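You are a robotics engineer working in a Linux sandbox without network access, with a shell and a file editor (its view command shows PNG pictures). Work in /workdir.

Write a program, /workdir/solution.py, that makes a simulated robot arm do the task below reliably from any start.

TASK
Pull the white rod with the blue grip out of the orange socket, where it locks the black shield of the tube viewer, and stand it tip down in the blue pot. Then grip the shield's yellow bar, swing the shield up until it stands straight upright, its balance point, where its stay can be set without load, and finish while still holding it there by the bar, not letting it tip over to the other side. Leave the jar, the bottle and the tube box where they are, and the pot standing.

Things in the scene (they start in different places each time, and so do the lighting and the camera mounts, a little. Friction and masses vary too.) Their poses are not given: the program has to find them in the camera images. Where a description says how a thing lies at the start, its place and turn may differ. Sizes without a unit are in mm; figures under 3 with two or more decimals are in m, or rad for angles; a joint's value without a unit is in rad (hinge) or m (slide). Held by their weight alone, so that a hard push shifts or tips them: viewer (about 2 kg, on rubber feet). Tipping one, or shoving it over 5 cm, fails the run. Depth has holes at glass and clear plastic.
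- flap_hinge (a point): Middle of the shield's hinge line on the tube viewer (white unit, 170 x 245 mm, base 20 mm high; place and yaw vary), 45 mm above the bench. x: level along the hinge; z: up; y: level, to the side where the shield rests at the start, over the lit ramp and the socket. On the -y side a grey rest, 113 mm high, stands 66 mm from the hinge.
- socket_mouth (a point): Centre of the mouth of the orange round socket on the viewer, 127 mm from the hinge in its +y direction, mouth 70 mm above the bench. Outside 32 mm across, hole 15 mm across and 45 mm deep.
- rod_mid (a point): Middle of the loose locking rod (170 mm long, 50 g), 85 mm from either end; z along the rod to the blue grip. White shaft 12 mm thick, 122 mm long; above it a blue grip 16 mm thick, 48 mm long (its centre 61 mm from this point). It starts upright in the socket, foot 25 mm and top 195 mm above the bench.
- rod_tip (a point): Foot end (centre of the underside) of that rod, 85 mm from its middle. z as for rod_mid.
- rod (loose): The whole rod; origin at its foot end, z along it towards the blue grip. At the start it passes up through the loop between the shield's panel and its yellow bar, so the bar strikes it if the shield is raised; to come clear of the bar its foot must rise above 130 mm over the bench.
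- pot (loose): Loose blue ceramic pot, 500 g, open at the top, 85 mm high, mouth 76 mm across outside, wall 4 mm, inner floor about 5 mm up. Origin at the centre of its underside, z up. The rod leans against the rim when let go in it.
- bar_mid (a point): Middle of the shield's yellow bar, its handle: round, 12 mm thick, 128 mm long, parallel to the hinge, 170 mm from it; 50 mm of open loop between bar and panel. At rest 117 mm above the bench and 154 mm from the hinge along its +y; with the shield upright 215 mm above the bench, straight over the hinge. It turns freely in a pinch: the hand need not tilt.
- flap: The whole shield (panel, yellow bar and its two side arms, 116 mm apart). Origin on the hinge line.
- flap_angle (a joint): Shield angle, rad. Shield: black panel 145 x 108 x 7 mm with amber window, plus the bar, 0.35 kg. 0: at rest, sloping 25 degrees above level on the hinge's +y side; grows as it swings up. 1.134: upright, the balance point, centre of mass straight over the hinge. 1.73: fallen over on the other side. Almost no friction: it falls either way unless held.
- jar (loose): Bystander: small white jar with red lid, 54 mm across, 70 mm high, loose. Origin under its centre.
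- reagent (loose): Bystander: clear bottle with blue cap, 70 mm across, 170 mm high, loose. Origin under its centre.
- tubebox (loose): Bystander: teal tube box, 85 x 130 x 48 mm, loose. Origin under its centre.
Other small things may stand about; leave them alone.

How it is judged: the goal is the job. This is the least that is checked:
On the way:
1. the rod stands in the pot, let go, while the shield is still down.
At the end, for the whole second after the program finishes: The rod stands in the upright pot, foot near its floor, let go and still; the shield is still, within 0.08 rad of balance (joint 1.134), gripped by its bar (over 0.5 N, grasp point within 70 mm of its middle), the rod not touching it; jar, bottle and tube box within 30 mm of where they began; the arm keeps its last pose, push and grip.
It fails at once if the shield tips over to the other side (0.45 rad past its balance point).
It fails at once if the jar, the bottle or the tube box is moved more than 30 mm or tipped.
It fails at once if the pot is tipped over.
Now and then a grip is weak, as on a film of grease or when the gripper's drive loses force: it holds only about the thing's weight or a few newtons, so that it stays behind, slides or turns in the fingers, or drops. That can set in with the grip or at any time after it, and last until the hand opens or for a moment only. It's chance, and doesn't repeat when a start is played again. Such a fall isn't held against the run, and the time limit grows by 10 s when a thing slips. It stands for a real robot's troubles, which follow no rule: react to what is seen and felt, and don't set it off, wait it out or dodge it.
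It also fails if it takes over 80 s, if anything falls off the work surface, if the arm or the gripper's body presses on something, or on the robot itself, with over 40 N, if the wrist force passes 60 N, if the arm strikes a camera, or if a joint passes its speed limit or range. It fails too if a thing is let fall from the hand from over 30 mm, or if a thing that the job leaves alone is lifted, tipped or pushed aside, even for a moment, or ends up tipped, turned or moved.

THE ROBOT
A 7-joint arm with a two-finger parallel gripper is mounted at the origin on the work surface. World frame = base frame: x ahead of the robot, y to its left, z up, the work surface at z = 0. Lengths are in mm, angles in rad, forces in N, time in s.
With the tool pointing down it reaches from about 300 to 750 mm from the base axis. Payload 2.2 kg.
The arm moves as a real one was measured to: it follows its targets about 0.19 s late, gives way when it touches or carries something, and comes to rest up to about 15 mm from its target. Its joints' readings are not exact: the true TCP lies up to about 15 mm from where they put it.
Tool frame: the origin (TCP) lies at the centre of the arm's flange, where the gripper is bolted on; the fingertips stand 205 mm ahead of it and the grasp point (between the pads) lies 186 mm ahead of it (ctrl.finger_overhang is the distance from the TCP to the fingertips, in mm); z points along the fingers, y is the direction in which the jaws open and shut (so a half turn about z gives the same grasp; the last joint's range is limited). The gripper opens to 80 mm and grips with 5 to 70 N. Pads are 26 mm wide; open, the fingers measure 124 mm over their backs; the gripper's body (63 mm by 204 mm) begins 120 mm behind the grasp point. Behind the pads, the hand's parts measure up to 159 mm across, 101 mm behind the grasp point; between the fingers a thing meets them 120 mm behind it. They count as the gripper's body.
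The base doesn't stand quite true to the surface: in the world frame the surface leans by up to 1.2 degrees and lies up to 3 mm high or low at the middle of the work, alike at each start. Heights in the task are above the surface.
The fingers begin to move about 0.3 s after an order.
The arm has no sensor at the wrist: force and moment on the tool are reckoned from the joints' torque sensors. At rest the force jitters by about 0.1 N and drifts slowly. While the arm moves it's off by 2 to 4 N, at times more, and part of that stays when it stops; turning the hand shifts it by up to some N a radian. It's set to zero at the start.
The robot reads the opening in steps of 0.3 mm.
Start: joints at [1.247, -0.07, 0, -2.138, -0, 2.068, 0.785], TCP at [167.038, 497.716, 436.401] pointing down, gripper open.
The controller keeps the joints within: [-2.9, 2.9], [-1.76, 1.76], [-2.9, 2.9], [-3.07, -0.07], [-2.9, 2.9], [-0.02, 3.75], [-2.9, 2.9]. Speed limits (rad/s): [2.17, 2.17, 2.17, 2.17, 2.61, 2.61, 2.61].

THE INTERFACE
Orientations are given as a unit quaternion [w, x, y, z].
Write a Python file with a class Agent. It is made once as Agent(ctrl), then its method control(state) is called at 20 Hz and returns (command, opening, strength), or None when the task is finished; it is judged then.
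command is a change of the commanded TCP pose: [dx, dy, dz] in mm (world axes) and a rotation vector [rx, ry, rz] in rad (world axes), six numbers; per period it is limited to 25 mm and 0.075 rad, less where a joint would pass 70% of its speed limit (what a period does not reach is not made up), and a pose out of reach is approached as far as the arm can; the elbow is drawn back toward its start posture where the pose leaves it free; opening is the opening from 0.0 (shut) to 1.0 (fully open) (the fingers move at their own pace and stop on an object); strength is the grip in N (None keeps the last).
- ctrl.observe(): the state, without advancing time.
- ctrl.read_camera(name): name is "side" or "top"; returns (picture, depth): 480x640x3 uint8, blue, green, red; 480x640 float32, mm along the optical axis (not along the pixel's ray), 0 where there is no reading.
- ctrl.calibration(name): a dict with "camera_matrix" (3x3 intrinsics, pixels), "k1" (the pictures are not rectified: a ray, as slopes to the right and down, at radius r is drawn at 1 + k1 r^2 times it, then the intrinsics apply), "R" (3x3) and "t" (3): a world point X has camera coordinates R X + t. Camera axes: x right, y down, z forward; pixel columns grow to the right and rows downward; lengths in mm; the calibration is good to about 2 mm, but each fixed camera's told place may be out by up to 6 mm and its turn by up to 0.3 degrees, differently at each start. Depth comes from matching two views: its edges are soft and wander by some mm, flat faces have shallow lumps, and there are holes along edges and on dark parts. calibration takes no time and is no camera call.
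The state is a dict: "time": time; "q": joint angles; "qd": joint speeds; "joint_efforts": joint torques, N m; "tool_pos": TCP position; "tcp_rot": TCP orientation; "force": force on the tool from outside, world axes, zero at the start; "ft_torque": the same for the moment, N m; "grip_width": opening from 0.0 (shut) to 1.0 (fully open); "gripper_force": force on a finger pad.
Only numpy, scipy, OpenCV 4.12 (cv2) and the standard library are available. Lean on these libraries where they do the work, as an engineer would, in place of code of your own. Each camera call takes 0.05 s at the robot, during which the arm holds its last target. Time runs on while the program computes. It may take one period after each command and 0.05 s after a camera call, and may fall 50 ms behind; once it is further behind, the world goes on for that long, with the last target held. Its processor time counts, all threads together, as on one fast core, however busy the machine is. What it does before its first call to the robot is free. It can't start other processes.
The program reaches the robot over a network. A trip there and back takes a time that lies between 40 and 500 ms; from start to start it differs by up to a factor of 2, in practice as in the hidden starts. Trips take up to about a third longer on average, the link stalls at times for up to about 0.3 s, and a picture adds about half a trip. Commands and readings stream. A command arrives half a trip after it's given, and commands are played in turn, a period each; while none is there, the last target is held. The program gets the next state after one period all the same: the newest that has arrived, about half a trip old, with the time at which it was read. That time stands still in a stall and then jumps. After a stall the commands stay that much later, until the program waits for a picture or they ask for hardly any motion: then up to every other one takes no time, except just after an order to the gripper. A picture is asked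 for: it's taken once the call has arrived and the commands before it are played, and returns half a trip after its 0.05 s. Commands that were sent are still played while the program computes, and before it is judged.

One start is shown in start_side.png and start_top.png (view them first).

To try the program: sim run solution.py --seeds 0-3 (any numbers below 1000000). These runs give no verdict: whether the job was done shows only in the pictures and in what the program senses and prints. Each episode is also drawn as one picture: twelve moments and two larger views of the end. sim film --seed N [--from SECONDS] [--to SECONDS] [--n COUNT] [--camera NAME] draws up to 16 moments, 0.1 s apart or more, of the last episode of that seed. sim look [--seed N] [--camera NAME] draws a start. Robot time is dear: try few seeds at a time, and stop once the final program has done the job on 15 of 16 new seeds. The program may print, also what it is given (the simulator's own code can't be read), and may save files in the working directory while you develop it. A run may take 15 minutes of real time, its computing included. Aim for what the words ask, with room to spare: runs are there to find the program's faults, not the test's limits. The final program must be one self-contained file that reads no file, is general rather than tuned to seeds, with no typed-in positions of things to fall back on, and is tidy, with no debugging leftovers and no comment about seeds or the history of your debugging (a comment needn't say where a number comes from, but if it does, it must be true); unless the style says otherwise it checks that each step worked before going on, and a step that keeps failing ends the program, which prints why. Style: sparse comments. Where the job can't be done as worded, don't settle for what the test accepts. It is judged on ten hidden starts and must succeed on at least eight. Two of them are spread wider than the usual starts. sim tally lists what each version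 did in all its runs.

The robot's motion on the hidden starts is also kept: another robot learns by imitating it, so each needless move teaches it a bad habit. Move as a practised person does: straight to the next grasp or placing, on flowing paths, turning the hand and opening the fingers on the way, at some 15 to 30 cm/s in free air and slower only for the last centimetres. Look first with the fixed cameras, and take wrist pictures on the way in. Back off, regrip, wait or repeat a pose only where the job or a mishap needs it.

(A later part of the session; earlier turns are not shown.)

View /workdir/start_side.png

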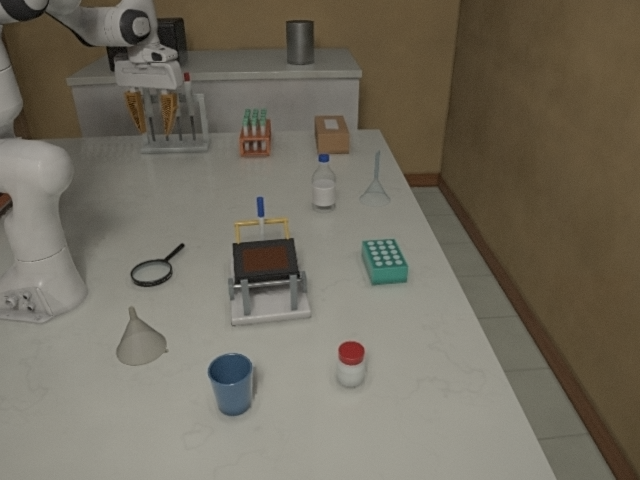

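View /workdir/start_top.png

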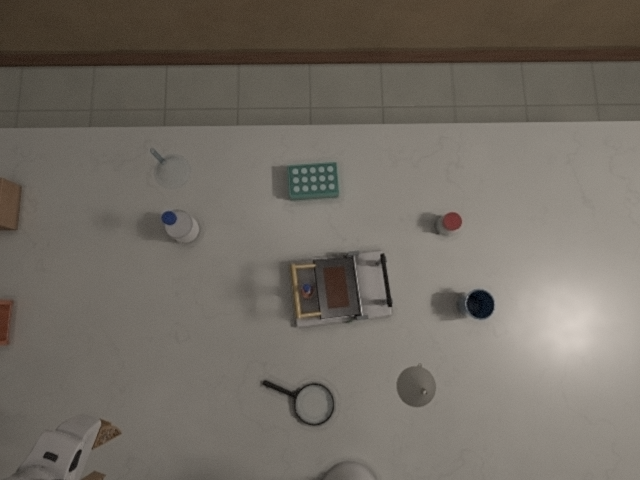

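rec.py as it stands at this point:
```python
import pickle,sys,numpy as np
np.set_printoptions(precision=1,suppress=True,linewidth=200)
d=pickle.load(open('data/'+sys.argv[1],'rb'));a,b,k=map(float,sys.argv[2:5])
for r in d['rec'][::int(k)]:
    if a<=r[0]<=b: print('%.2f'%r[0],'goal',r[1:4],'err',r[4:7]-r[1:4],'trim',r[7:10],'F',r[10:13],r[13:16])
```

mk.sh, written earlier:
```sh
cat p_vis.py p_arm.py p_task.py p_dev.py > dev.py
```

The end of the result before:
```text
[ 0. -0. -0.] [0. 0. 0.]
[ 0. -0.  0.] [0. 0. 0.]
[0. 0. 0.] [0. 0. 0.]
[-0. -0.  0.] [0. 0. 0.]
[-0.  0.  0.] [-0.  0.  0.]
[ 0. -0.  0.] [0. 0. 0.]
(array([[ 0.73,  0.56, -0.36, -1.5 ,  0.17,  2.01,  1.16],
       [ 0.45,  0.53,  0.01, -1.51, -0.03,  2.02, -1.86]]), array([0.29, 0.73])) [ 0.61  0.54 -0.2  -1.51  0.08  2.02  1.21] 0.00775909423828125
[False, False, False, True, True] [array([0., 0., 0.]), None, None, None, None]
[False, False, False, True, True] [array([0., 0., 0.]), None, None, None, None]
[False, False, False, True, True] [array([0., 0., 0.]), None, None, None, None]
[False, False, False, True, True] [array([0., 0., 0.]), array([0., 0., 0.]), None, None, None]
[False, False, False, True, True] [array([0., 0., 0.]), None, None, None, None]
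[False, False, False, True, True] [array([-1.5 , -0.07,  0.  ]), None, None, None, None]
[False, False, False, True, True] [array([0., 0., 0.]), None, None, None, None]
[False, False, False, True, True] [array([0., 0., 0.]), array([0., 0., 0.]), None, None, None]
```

```bash
cd /workdir; cat >> mk.sh <<'E'
(cat dev.py; echo "DROP=(130,430); DROPIF=lambda s,a: np.linalg.norm(a.goal-s.p0)>s.u") > drop.py
(cat dev.py; echo "DROP=(0,110); DROPIF=lambda s,a: np.linalg.norm(a.goal-s.p0)>s.u") > drop_early.py
(cat dev.py; echo "DROP=(118,185); DROPIF=lambda s,a: 3<a.width<10.5 and a.goal[2]>s.u") > drop_bar.py
E
sh mk.sh; sim run drop.py --seeds 12-14
```

```text
seed 12: ran (44.26 s, 0.72 s of it while the program computed)
  peaks (forces smoothed over 0.04 s; joint_speed as a share of its limit): {'wrist_N': 13.22, 'joint_speed': 0.7}
  printed:
    0.42 hand [-17.     1.16  -0.34] [0. 0. 0.] 0.0
    3.58 hand [ 0.9   6.1  -3.52] [-17.     1.16  -0.34] 7.673
    3.83 close [ 1.42 -4.42  5.3 ] [0.67 3.96 1.59]
    4.83 closed [4.44 5.22 2.2 ] 13.217 29.938
    6.92 INJECT 373.379
    8.07 LOST [ 426.89 -256.11  309.27] 1.391
    13.77 rodfit [ 376.63 -263.75    6.05    4.12    0.  ] 1.636
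    14.38 rodfit [ 376.91 -262.62    6.01    4.1    -0.  ] 1.681
    14.38 rod [ 460.74 -143.08    6.01] [-0.57 -0.82 -0.  ]
    14.38 plan 13.689 9.037 [ 396.43 -234.79   18.07] [ 0.05  0.07 -1.  ] [ 0.9   0.42 -0.09] [4.66]
    20.23 hand [4.99 3.23 6.17] [-16.1    7.26  -3.86] 12.609
    21.28 at rod [-0.88 -0.62 -9.57] True
    22.23 picked True 8.696 [ -2.12  -1.99 -10.66]
    29.54 held [-2.95 -0.55  0.  ] [ 0.04 -0.1  -0.  ] [-14.45  -9.7  231.18] 8.696 29.934
    30.89 placed [ 1.85  1.46 10.66] 0.114
    31.64 released [ 2.75 -1.64  2.43] -0.265
    38.44 close [-2.39  4.95  5.62]
    38.85 inpot True
    38.85 viewer [-0.04 -0.52  0.  ]
    39.55 seat [-5.44 -6.77 14.6 ] 8.696
    42.91 angle 1.122 1.144 3.501 [ 3.29 -1.56  0.5 ]
    END 42.7 r_576_165.pkl grip 8.7 29.7
seed 13: ran (40.28 s, 0.71 s of it while the program computed)
  peaks (forces smoothed over 0.04 s; joint_speed as a share of its limit): {'wrist_N': 7.39, 'joint_speed': 0.56}
  printed:
    0.36 hand [-11.17   0.54  -0.56] [0. 0. 0.] 0.0
    3.52 hand [ 0.62  7.26 -6.38] [-11.17   0.54  -0.56] 7.567
    4.03 close [ 2.31 -3.56  6.5 ] [0.51 4.89 2.53]
    4.88 closed [ 2.64 -4.6   0.19] 13.217 30.0
    6.28 INJECT 205.603
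    7.38 LOST [548.5  -41.59 316.72] 2.087
    12.64 rodfit [ 557.7  -141.6     9.05    4.61    0.02] 3.08
    13.15 rodfit [ 557.97 -140.92    6.79    4.61    0.01] 2.988
    13.15 rod [572.92   4.3    5.97] [-0.1  -0.99  0.01]
    13.15 plan 3.533 2.385 [ 557.97 -140.84   21.81] [ 0.06  0.57 -0.82] [ 0.48  0.66 -0.57] [0.]
    18.23 hand [5.02 3.33 6.55] [-10.56   7.8   -6.95] 11.836
    20.12 at rod [ 0.33  0.25 -1.75] False
    20.98 picked True 12.522 [-0.23 -0.2  -0.2 ]
    28.51 held [16.48  0.71 -0.  ] [-0.01  0.01  0.  ] [ -7.15  -7.88 263.35] 12.522 29.708
    29.76 placed [ 2.92  1.04 10.92] -3.041
    30.36 released [2.02 0.01 2.05] -2.294
    35.81 close [ 1.92 -2.94 -0.33]
    36.02 inpot True
    36.02 viewer [-0.18  0.52  0.  ]
    36.72 seat [-0.46  5.22  3.73] 8.696
    38.94 angle 1.13 1.13 -0.026 [-0.03  0.66  0.05]
    END 38.77 r_579_155.pkl grip 8.7 30.0
seed 14: ran (38.73 s, 0.7 s of it while the program computed)
  peaks (forces smoothed over 0.04 s; joint_speed as a share of its limit): {'wrist_N': 9.86, 'joint_speed': 0.59}
  printed:
    0.32 hand [-10.84  -2.11  -5.06] [0. 0. 0.] 0.0
    3.57 hand [-0.17 -5.41  3.53] [-10.84  -2.11  -5.06] 7.371
    3.82 close [-3.66  5.28 -2.11] [0.72 3.47 1.36]
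    4.77 closed [-0.81  7.3  -0.57] 13.217 29.932
    6.32 INJECT 235.774
    7.61 LOST [ 535.5  -155.42  262.03] 0.348
    12.52 rodfit [742.41 -94.08   6.03   5.49   0.  ] 3.102
    12.96 rodfit [742.42 -94.45   6.03   5.49  -0.  ] 3.188
    12.96 rod [639.83   9.43   6.12] [ 0.7  -0.71 -0.  ]
    12.96 plan 10.749 8.994 [728.96 -85.26  17.69] [ 0.12  0.24 -0.96] [ 0.01  1.   -0.09] [5.52]
    18.33 hand [-2.01  4.42  7.59] [-11.01  -7.52  -1.53] 16.586
    19.13 at rod [ -3.67   1.4  -19.33] True
    19.98 picked True 12.522 [ -3.34  -0.23 -18.28]
    26.37 held [24.    0.18 -0.  ] [ 0. -0. -0.] [  1.33 -29.39 255.25] 12.522 29.795
    27.92 placed [-1.3   2.96  9.85] 0.048
    28.52 released [0.84 0.22 7.05] 0.619
    34.32 close [ 2.36 -0.34  0.31]
    34.51 inpot True
    34.51 viewer [-0.25  1.06  0.  ]
    35.21 seat [ 2.   -8.63  6.32] 8.696
    37.40 angle 1.121 1.127 0.651 [-4.26 -1.98  4.25]
    END 37.26 r_679_112.pkl grip 8.7 30.0
seed 12 drawn, picture: /workdir/pics/film_29_12.png
seed 13 drawn, picture: /workdir/pics/film_29_13.png
seed 14 drawn, picture: /workdir/pics/film_29_14.png
3 run
```

View /workdir/pics/film_29_12.png

View /workdir/pics/film_29_14.png

```bash
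cd /workdir; python3 rec.py r_576_165.pkl 19.5 23 3; echo; python3 rec.py r_576_165.pkl 36 42.7 4;echo;  python3 rec.py r_679_112.pkl 17.5 20.5 3
```

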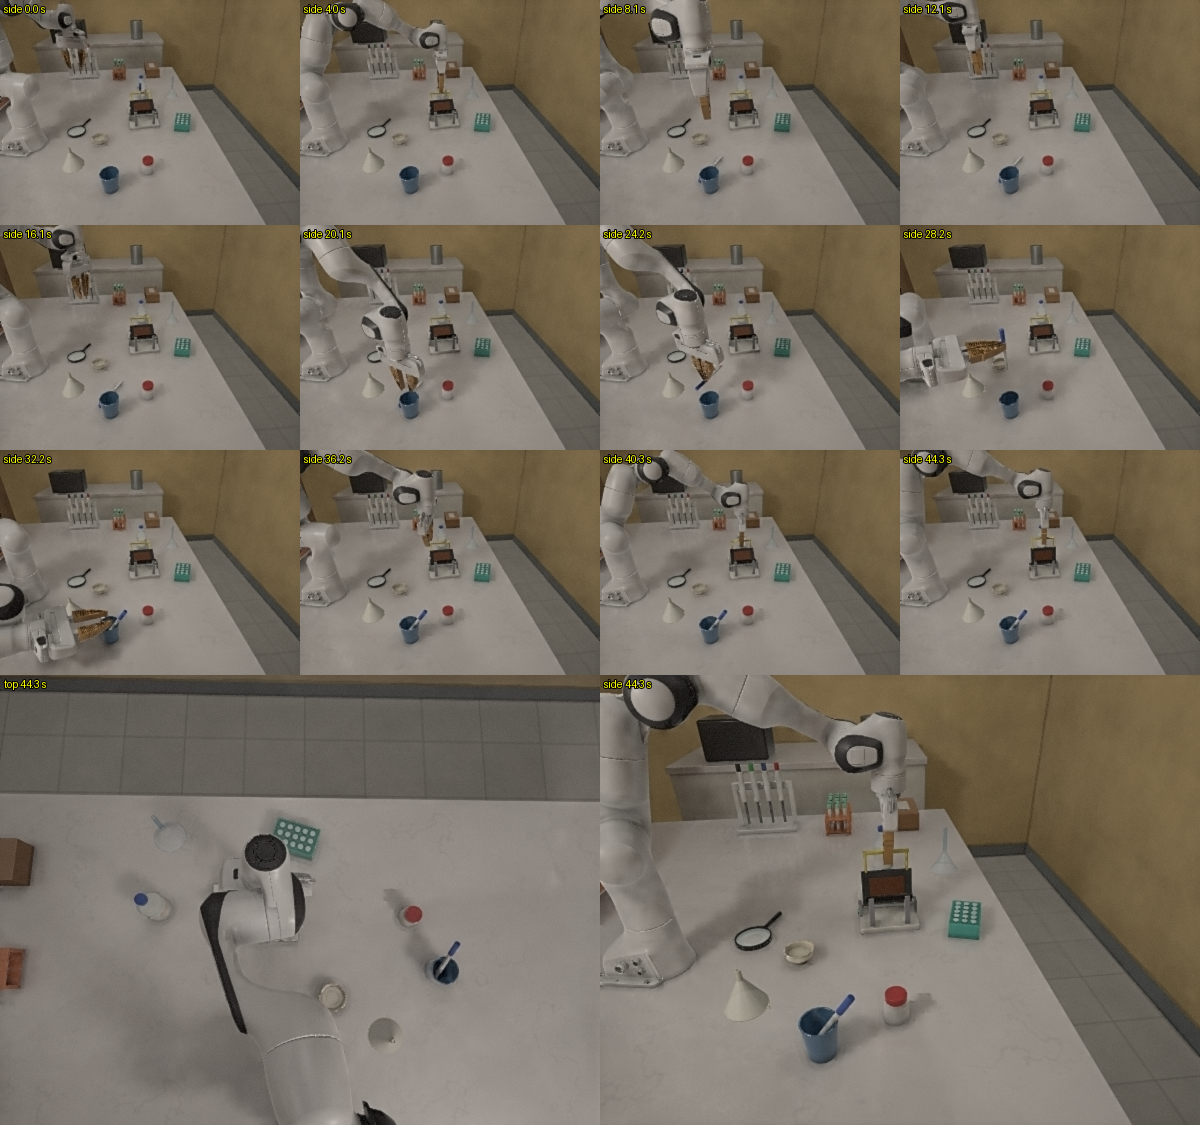

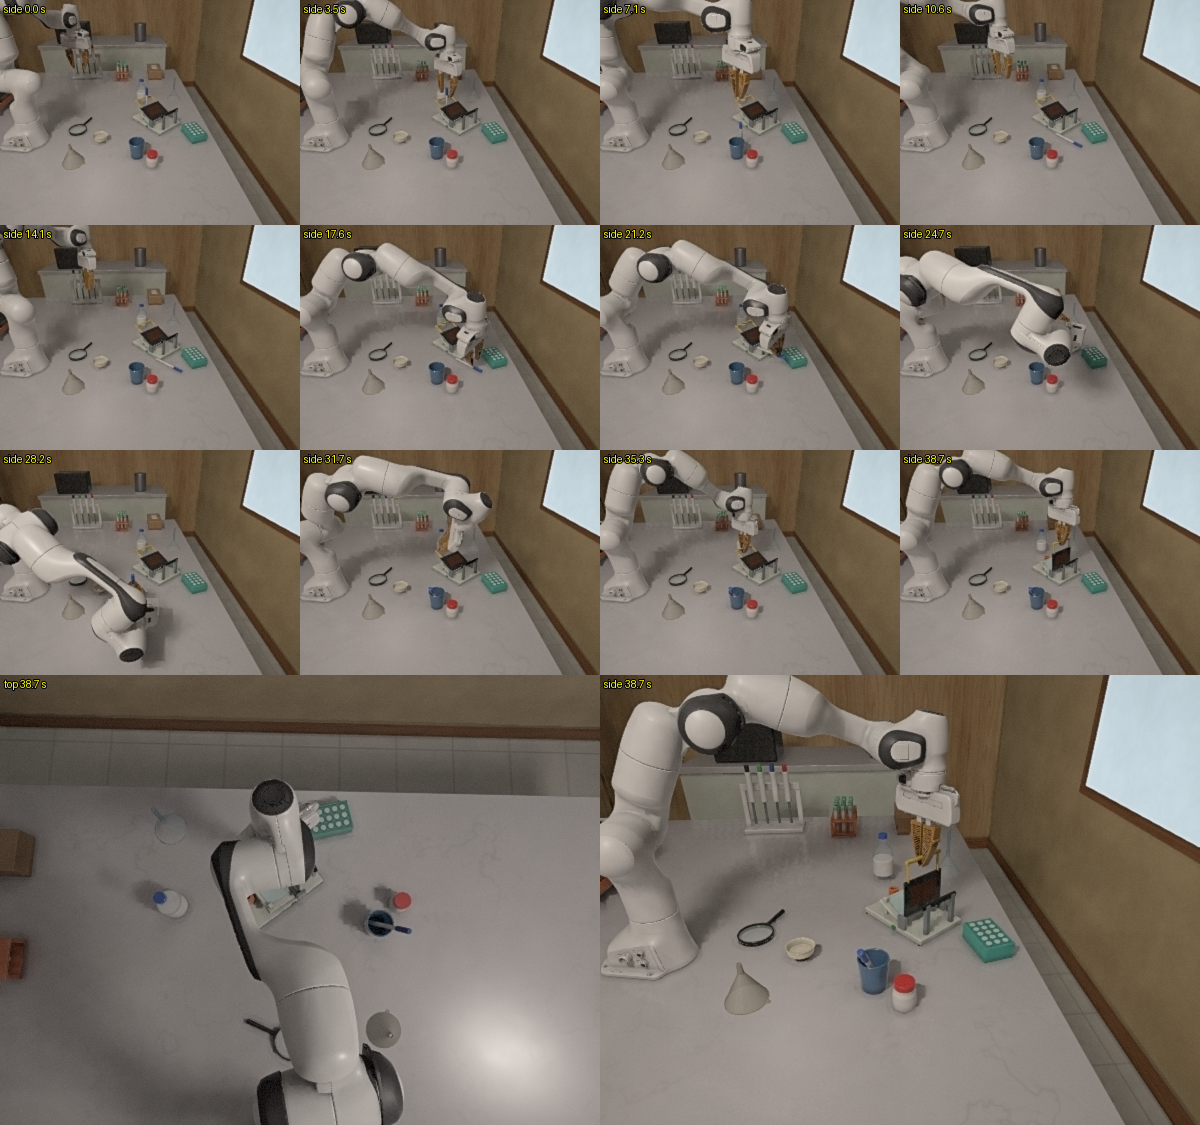

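```text
19.63 goal [ 394.7 -237.3   52.9] err [-5.   2.8  0.2] trim [ 3.1 -2.1  3.2] F [-0.2  2.8  1.2] [44.9  0.   0.6]
19.78 goal [ 394.7 -237.3   52.9] err [-4.9  2.2  0.2] trim [ 4.7 -2.8  3.2] F [0.4 2.6 0.9] [44.9  0.   0.6]
19.93 goal [ 394.7 -237.3   52.9] err [-4.3  1.9  0.5] trim [ 6.1 -3.4  3.1] F [0.2 2.6 0.9] [44.9  0.   0.6]
20.28 goal [ 398.2 -235.    57. ] err [0.7 1.9 4.5] trim [ 6.6 -3.8  2.5] F [0.5 3.2 0.7] [44.9  0.   0.6]
20.43 goal [ 395.5 -236.6   49.8] err [ 3.7  3.2 12. ] trim [ 6.4 -3.8  1.8] F [0.5 3.1 0.8] [44.9  0.   0.6]
20.58 goal [ 395.2 -236.5   41.9] err [ 3.3  2.7 18.9] trim [ 6.3 -3.7  1.2] F [0.7 4.1 0.7] [44.9  0.   0.6]
20.73 goal [ 395.6 -235.9   34. ] err [ 1.4 -0.1 22.4] trim [ 6.1 -3.4  1. ] F [1.  3.8 0.1] [44.9  0.   0.6]
20.88 goal [ 396.  -235.4   26. ] err [ 0.1 -2.  22.5] trim [ 5.7 -3.1  1. ] F [ 0.1  2.1 -0.2] [44.9  0.   0.6]
21.03 goal [ 396.4 -234.9   19.3] err [-0.3 -1.7 20.4] trim [ 5.3 -2.9  1. ] F [-0.2  2.  -0.4] [44.9  0.   0.6]
21.18 goal [ 396.4 -234.8   18.1] err [ 0.  -0.4 13.1] trim [ 5.1 -2.9  1. ] F [ 0.2  1.  -0.8] [44.9  0.   0.6]
21.33 goal [ 397.  -235.1   27.7] err [ 0.3 -0.2  0.5] trim [0. 0. 1.] F [-3.4  2.7  9.6] [44.9  4.6  0. ]
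21.48 goal [ 397.  -235.1   27.7] err [ 0.2 -0.2  0.5] trim [0. 0. 1.] F [-3.4  2.5  9.8] [44.9  5.2  0. ]
21.63 goal [ 397.  -235.1   27.7] err [ 0.6 -0.4  1.1] trim [0. 0. 1.] F [-1.9  1.4  3.4] [44.9  2.1  0. ]
21.78 goal [ 397.  -235.1   27.7] err [ 1.2 -0.8  1.3] trim [0. 0. 1.] F [0.1 0.8 1.6] [39.3  1.1  0. ]
21.93 goal [ 397.  -235.1   27.7] err [ 1.6 -0.4  1.3] trim [0. 0. 1.] F [-0.   1.2  0.3] [25.   0.6  0. ]
22.08 goal [ 397.  -235.1   27.7] err [1.8 0.1 1.2] trim [0. 0. 1.] F [-0.2  1.3  0.1] [10.1  5.2  0. ]
22.23 goal [ 393.8 -238.2   23.9] err [ 0.   0.  -1.2] trim [0. 0. 1.] F [-0.2  1.3  0.8] [ 8.7 30.3  0. ]
22.38 goal [ 393.8 -238.2   31. ] err [-0.  -0.  -8.4] trim [0. 0. 1.] F [-0.2  1.4  1. ] [ 8.7 30.3  0. ]
22.53 goal [ 393.8 -238.2   40.3] err [  0.    0.  -17.6] trim [0. 0. 1.] F [-0.4  0.8  0.8] [ 8.7 30.3  0. ]
22.68 goal [ 393.8 -238.2   49.7] err [  0.7   0.2 -26.3] trim [0. 0. 1.] F [-0.5  1.5 -2.2] [ 8.7 29.9  0. ]
22.83 goal [ 393.8 -238.2   59.1] err [  2.8   0.3 -31.5] trim [0. 0. 1.] F [-1.   1.5 -2. ] [ 8.7 29.9  0. ]
22.98 goal [ 393.8 -238.2   68.5] err [  4.1   0.9 -32.6] trim [0. 0. 1.] F [-1.5  1.  -1.4] [ 8.7 29.9  0. ]

36.19 goal [523.5 173.8 213.7] err [-23.5 -53.9   5.9] trim [ 0.1  0.2 -7.7] F [-2.2  0.   0.6] [44.9  0.   0.6]
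36.39 goal [532.7 202.9 212. ] err [-24.3 -56.1   6.2] trim [ 0.8 -0.  -8. ] F [-1.2  0.4 -0.2] [44.9  0.   0.6]
36.59 goal [541.9 232.  210.3] err [-25.  -57.4   4.7] trim [ 1.3 -0.2 -8.3] F [-0.9 -1.6  0.4] [44.9  0.   0.6]
36.79 goal [551.1 261.1 208.5] err [-25.3 -60.9   1.9] trim [ 1.8 -0.4 -8.2] F [-0.4 -0.2 -1.1] [44.9  0.   0.6]
36.99 goal [560.2 289.9 204.6] err [-24.8 -63.6   2.4] trim [ 2.  -0.5 -7.8] F [-0.5 -1.2 -0.7] [44.9  0.   0.6]
37.19 goal [567.4 312.7 186.6] err [-21.8 -60.6  18.1] trim [ 2.1 -0.3 -7.3] F [-0.3 -1.4  0.7] [44.9  0.   0.6]
37.39 goal [569.6 319.8 157.4] err [-14.5 -40.5  45.5] trim [ 2.   0.1 -6.8] F [-0.3 -2.3  1.4] [44.9  0.   0.6]
37.59 goal [569.6 319.9 131.1] err [ -6.2 -14.   62.9] trim [ 2.   0.5 -6.7] F [-0.3 -1.2  2. ] [44.9  0.   0.6]
37.79 goal [569.6 319.9 119.5] err [-4.3 -0.1 49.6] trim [ 2.3  0.5 -7.1] F [-0.6 -1.1  1.3] [44.9  0.   0.6]
37.99 goal [569.6 319.9 113.9] err [-0.8  1.8 24.1] trim [ 2.5  0.3 -7.5] F [ 0.1 -0.1 -0.4] [44.9  0.   0.6]
38.19 goal [569.6 319.9 113.9] err [1.6 2.2 3.8] trim [ 2.3 -0.1 -7.5] F [-1.4 -0.7 -0.9] [44.9  0.   0.6]
38.39 goal [569.6 319.9 113.9] err [ 2.3  4.5 -4.6] trim [ 1.7 -1.2 -6.8] F [-1.7 -0.6 -0. ] [44.9  0.   0.6]
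38.95 goal [569.6 319.9 113.9] err [  2.7   6.4 -10.4] trim [ 0.9 -3.  -4.3] F [-2.1 -1.   0.7] [44.9  0.   0. ]
39.15 goal [569.6 319.9 113.9] err [  3.4   4.7 -10.7] trim [ 0.3 -4.2 -2.1] F [-4.9 -5.5  1. ] [34.1  2.8  0. ]
39.35 goal [569.6 319.9 113.9] err [  5.3  -5.1 -11.8] trim [ 0.3 -4.2 -2.1] F [-5.1 -7.2  1.2] [14.3  3.2  0. ]
39.55 goal [575.  312.4 103.2] err [-0.   0.5 -1.1] trim [ 0.   0.  -2.1] F [-0.6 -4.2 -0.7] [ 8.7 29.5  0. ]
39.74 goal [575.2 306.8 114. ] err [ -0.3   6.2 -12. ] trim [ 0.   0.  -2.1] F [-0.8 -4.1 -0.8] [ 8.7 29.5  0. ]
39.95 goal [576.  290.1 138.3] err [ -0.9  22.7 -36.2] trim [ 0.   0.  -2.1] F [-3.  -2.1  0.5] [ 8.7 29.5  0. ]
40.15 goal [577.  267.9 160.7] err [ -0.8  43.3 -55. ] trim [ 0.   0.  -2.1] F [-5.8 -0.3 -3.1] [ 8.7 29.4  0. ]
40.35 goal [578.2 241.8 178.6] err [  1.5  57.4 -52.5] trim [ 0.   0.  -2.1] F [-6.2 -0.6 -5.1] [ 8.7 29.4  0. ]
40.55 goal [579.5 212.9 191.4] err [  3.1  64.6 -39.4] trim [ 0.   0.  -2.1] F [-5.4 -0.5 -1.9] [ 8.7 29.4  0. ]
40.75 goal [580.9 182.3 198.6] err [  2.3  70.7 -26.1] trim [ 0.   0.  -2.1] F [-6.   3.1 -0.9] [ 8.7 30.2  0. ]
40.95 goal [581.7 164.6 200.1] err [  2.2  61.7 -12.5] trim [ 0.   0.  -2.1] F [-8.   5.9  0.8] [ 8.7 30.2  0. ]
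41.15 goal [582.  159.1 200.2] err [ 2.5 39.1 -3.1] trim [ 0.2 -4.2 -2.1] F [-7.9  3.   2.5] [ 8.7 30.1  0. ]
41.35 goal [582.  159.1 200.2] err [ 2.8 21.4 -0.3] trim [ 0.3 -5.8 -2.1] F [-3.8  2.7  5.3] [ 8.7 30.1  0. ]
41.55 goal [582.  159.1 200.2] err [ 3.  14.9  0.3] trim [ 0.4 -8.5 -2.1] F [-5.   3.1  2.9] [ 8.7 30.   0. ]
41.75 goal [582.  159.1 200.2] err [ 3.  13.4  0.4] trim [  0.5 -11.6  -2.1] F [-5.3  3.3  3.7] [ 8.7 30.   0. ]
41.95 goal [582.  159.1 200.2] err [ 3.  11.   0.4] trim [  0.7 -14.7  -2.1] F [-5.8  3.1  4.1] [ 8.7 30.   0. ]
42.15 goal [582.  159.1 200.2] err [3.1 7.3 0.5] trim [  0.8 -17.5  -2.1] F [-7.7  3.2  3.7] [ 8.7 29.9  0. ]
42.35 goal [582.  159.1 200.2] err [3.2 3.8 0.6] trim [  0.9 -19.3  -2.1] F [-7.7  3.2  4. ] [ 8.7 29.8  0. ]
42.55 goal [582.  159.1 200.2] err [3.2 0.8 0.6] trim [  0.9 -19.9  -2.1] F [-8.   2.6  4.5] [ 8.7 29.7  0. ]

17.50 goal [724.6 -94.1  52.5] err [ -9.3 -10.   33.6] trim [1.  0.5 2.9] F [-0.2  1.8  0.5] [44.9  0.   0.6]
17.65 goal [724.7 -93.8  51.4] err [-7.5 -3.4  9.9] trim [1.5 0.6 3. ] F [ 0.4  1.7 -1.8] [44.9  0.   0.6]
17.80 goal [724.7 -93.8  51.4] err [-6.5  0.8 -1.1] trim [2.6 0.5 3.2] F [-1.5  2.2 -1.5] [44.9  0.   0.6]
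17.95 goal [724.7 -93.8  51.4] err [-5.4  1.7 -1.6] trim [4.3 0.1 3.7] F [-2.3  1.4 -0.9] [44.9  0.   0.6]
18.10 goal [724.7 -93.8  51.4] err [-4.4  1.9 -0.6] trim [ 5.8 -0.5  4. ] F [-1.5  1.  -1.6] [44.9  0.   0.6]
18.38 goal [723.3 -90.6  56.5] err [-2.   4.   4.9] trim [ 6.3 -1.2  3.6] F [-1.3  1.  -2.1] [44.9  0.   0.6]
18.53 goal [724.9 -92.2  48.9] err [-3.1  5.3 13.1] trim [ 6.3 -1.9  2.8] F [-0.9  0.8 -1.9] [44.9  0.   0.6]
18.68 goal [726.  -91.2  41. ] err [-4.6  3.2 19.3] trim [ 6.2 -2.2  2.2] F [-0.7  0.6 -1.3] [44.9  0.   0.6]
18.83 goal [727.  -89.2  33.3] err [-5.6 -0.6 20.4] trim [ 6.3 -2.3  2.4] F [-0.8  0.9 -0.7] [44.9  0.   0.6]
18.98 goal [728.  -87.2  25.5] err [-6.1 -2.6 18.8] trim [ 6.6 -2.6  2.5] F [-0.8  0.6 -0.4] [44.9  0.   0.6]
19.13 goal [723.  -88.4  36.2] err [0. 0. 0.] trim [0.  0.  2.5] F [-5.9 -0.4 11.8] [44.9  7.8  0. ]
19.28 goal [723.  -88.4  36.2] err [2.2 0.6 0.5] trim [0.  0.  2.5] F [-2.5 -0.   6.9] [44.9  4.4  0. ]
19.43 goal [723.  -88.4  36.2] err [3.  0.6 1.9] trim [0.  0.  2.5] F [-0.1  1.4  0.1] [44.9  0.3  0. ]
19.58 goal [723.  -88.4  36.2] err [2.8 0.4 1.2] trim [0.  0.  2.5] F [-0.2  1.4  0.4] [39.3  0.5  0. ]
19.73 goal [723.  -88.4  36.2] err [2.  0.9 0. ] trim [0.  0.  2.5] F [ 0.1  1.3 -0.5] [25.   0.1  0. ]
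19.88 goal [723.  -88.4  36.2] err [ 1.6  1.3 -0.7] trim [0.  0.  2.5] F [-0.5  0.9  0.2] [12.5 29.9  0. ]
20.03 goal [726.5 -91.7  31. ] err [-0.1 -0.1 -2.9] trim [0.  0.  2.5] F [-0.5  1.1 -0.3] [12.5 29.9  0. ]
20.18 goal [726.5 -91.7  40.1] err [ -0.2  -0.1 -12. ] trim [0.  0.  2.5] F [-0.5  0.9 -0.7] [12.5 29.8  0. ]
20.33 goal [726.5 -91.7  53.7] err [ -0.1   0.1 -25.3] trim [0.  0.  2.5] F [-0.8  0.6 -1.5] [12.5 29.8  0. ]
20.48 goal [726.5 -91.7  67.3] err [  1.7  -0.3 -34.1] trim [0.  0.  2.5] F [-1.9  0.8 -2.3] [12.5 29.9  0. ]
```

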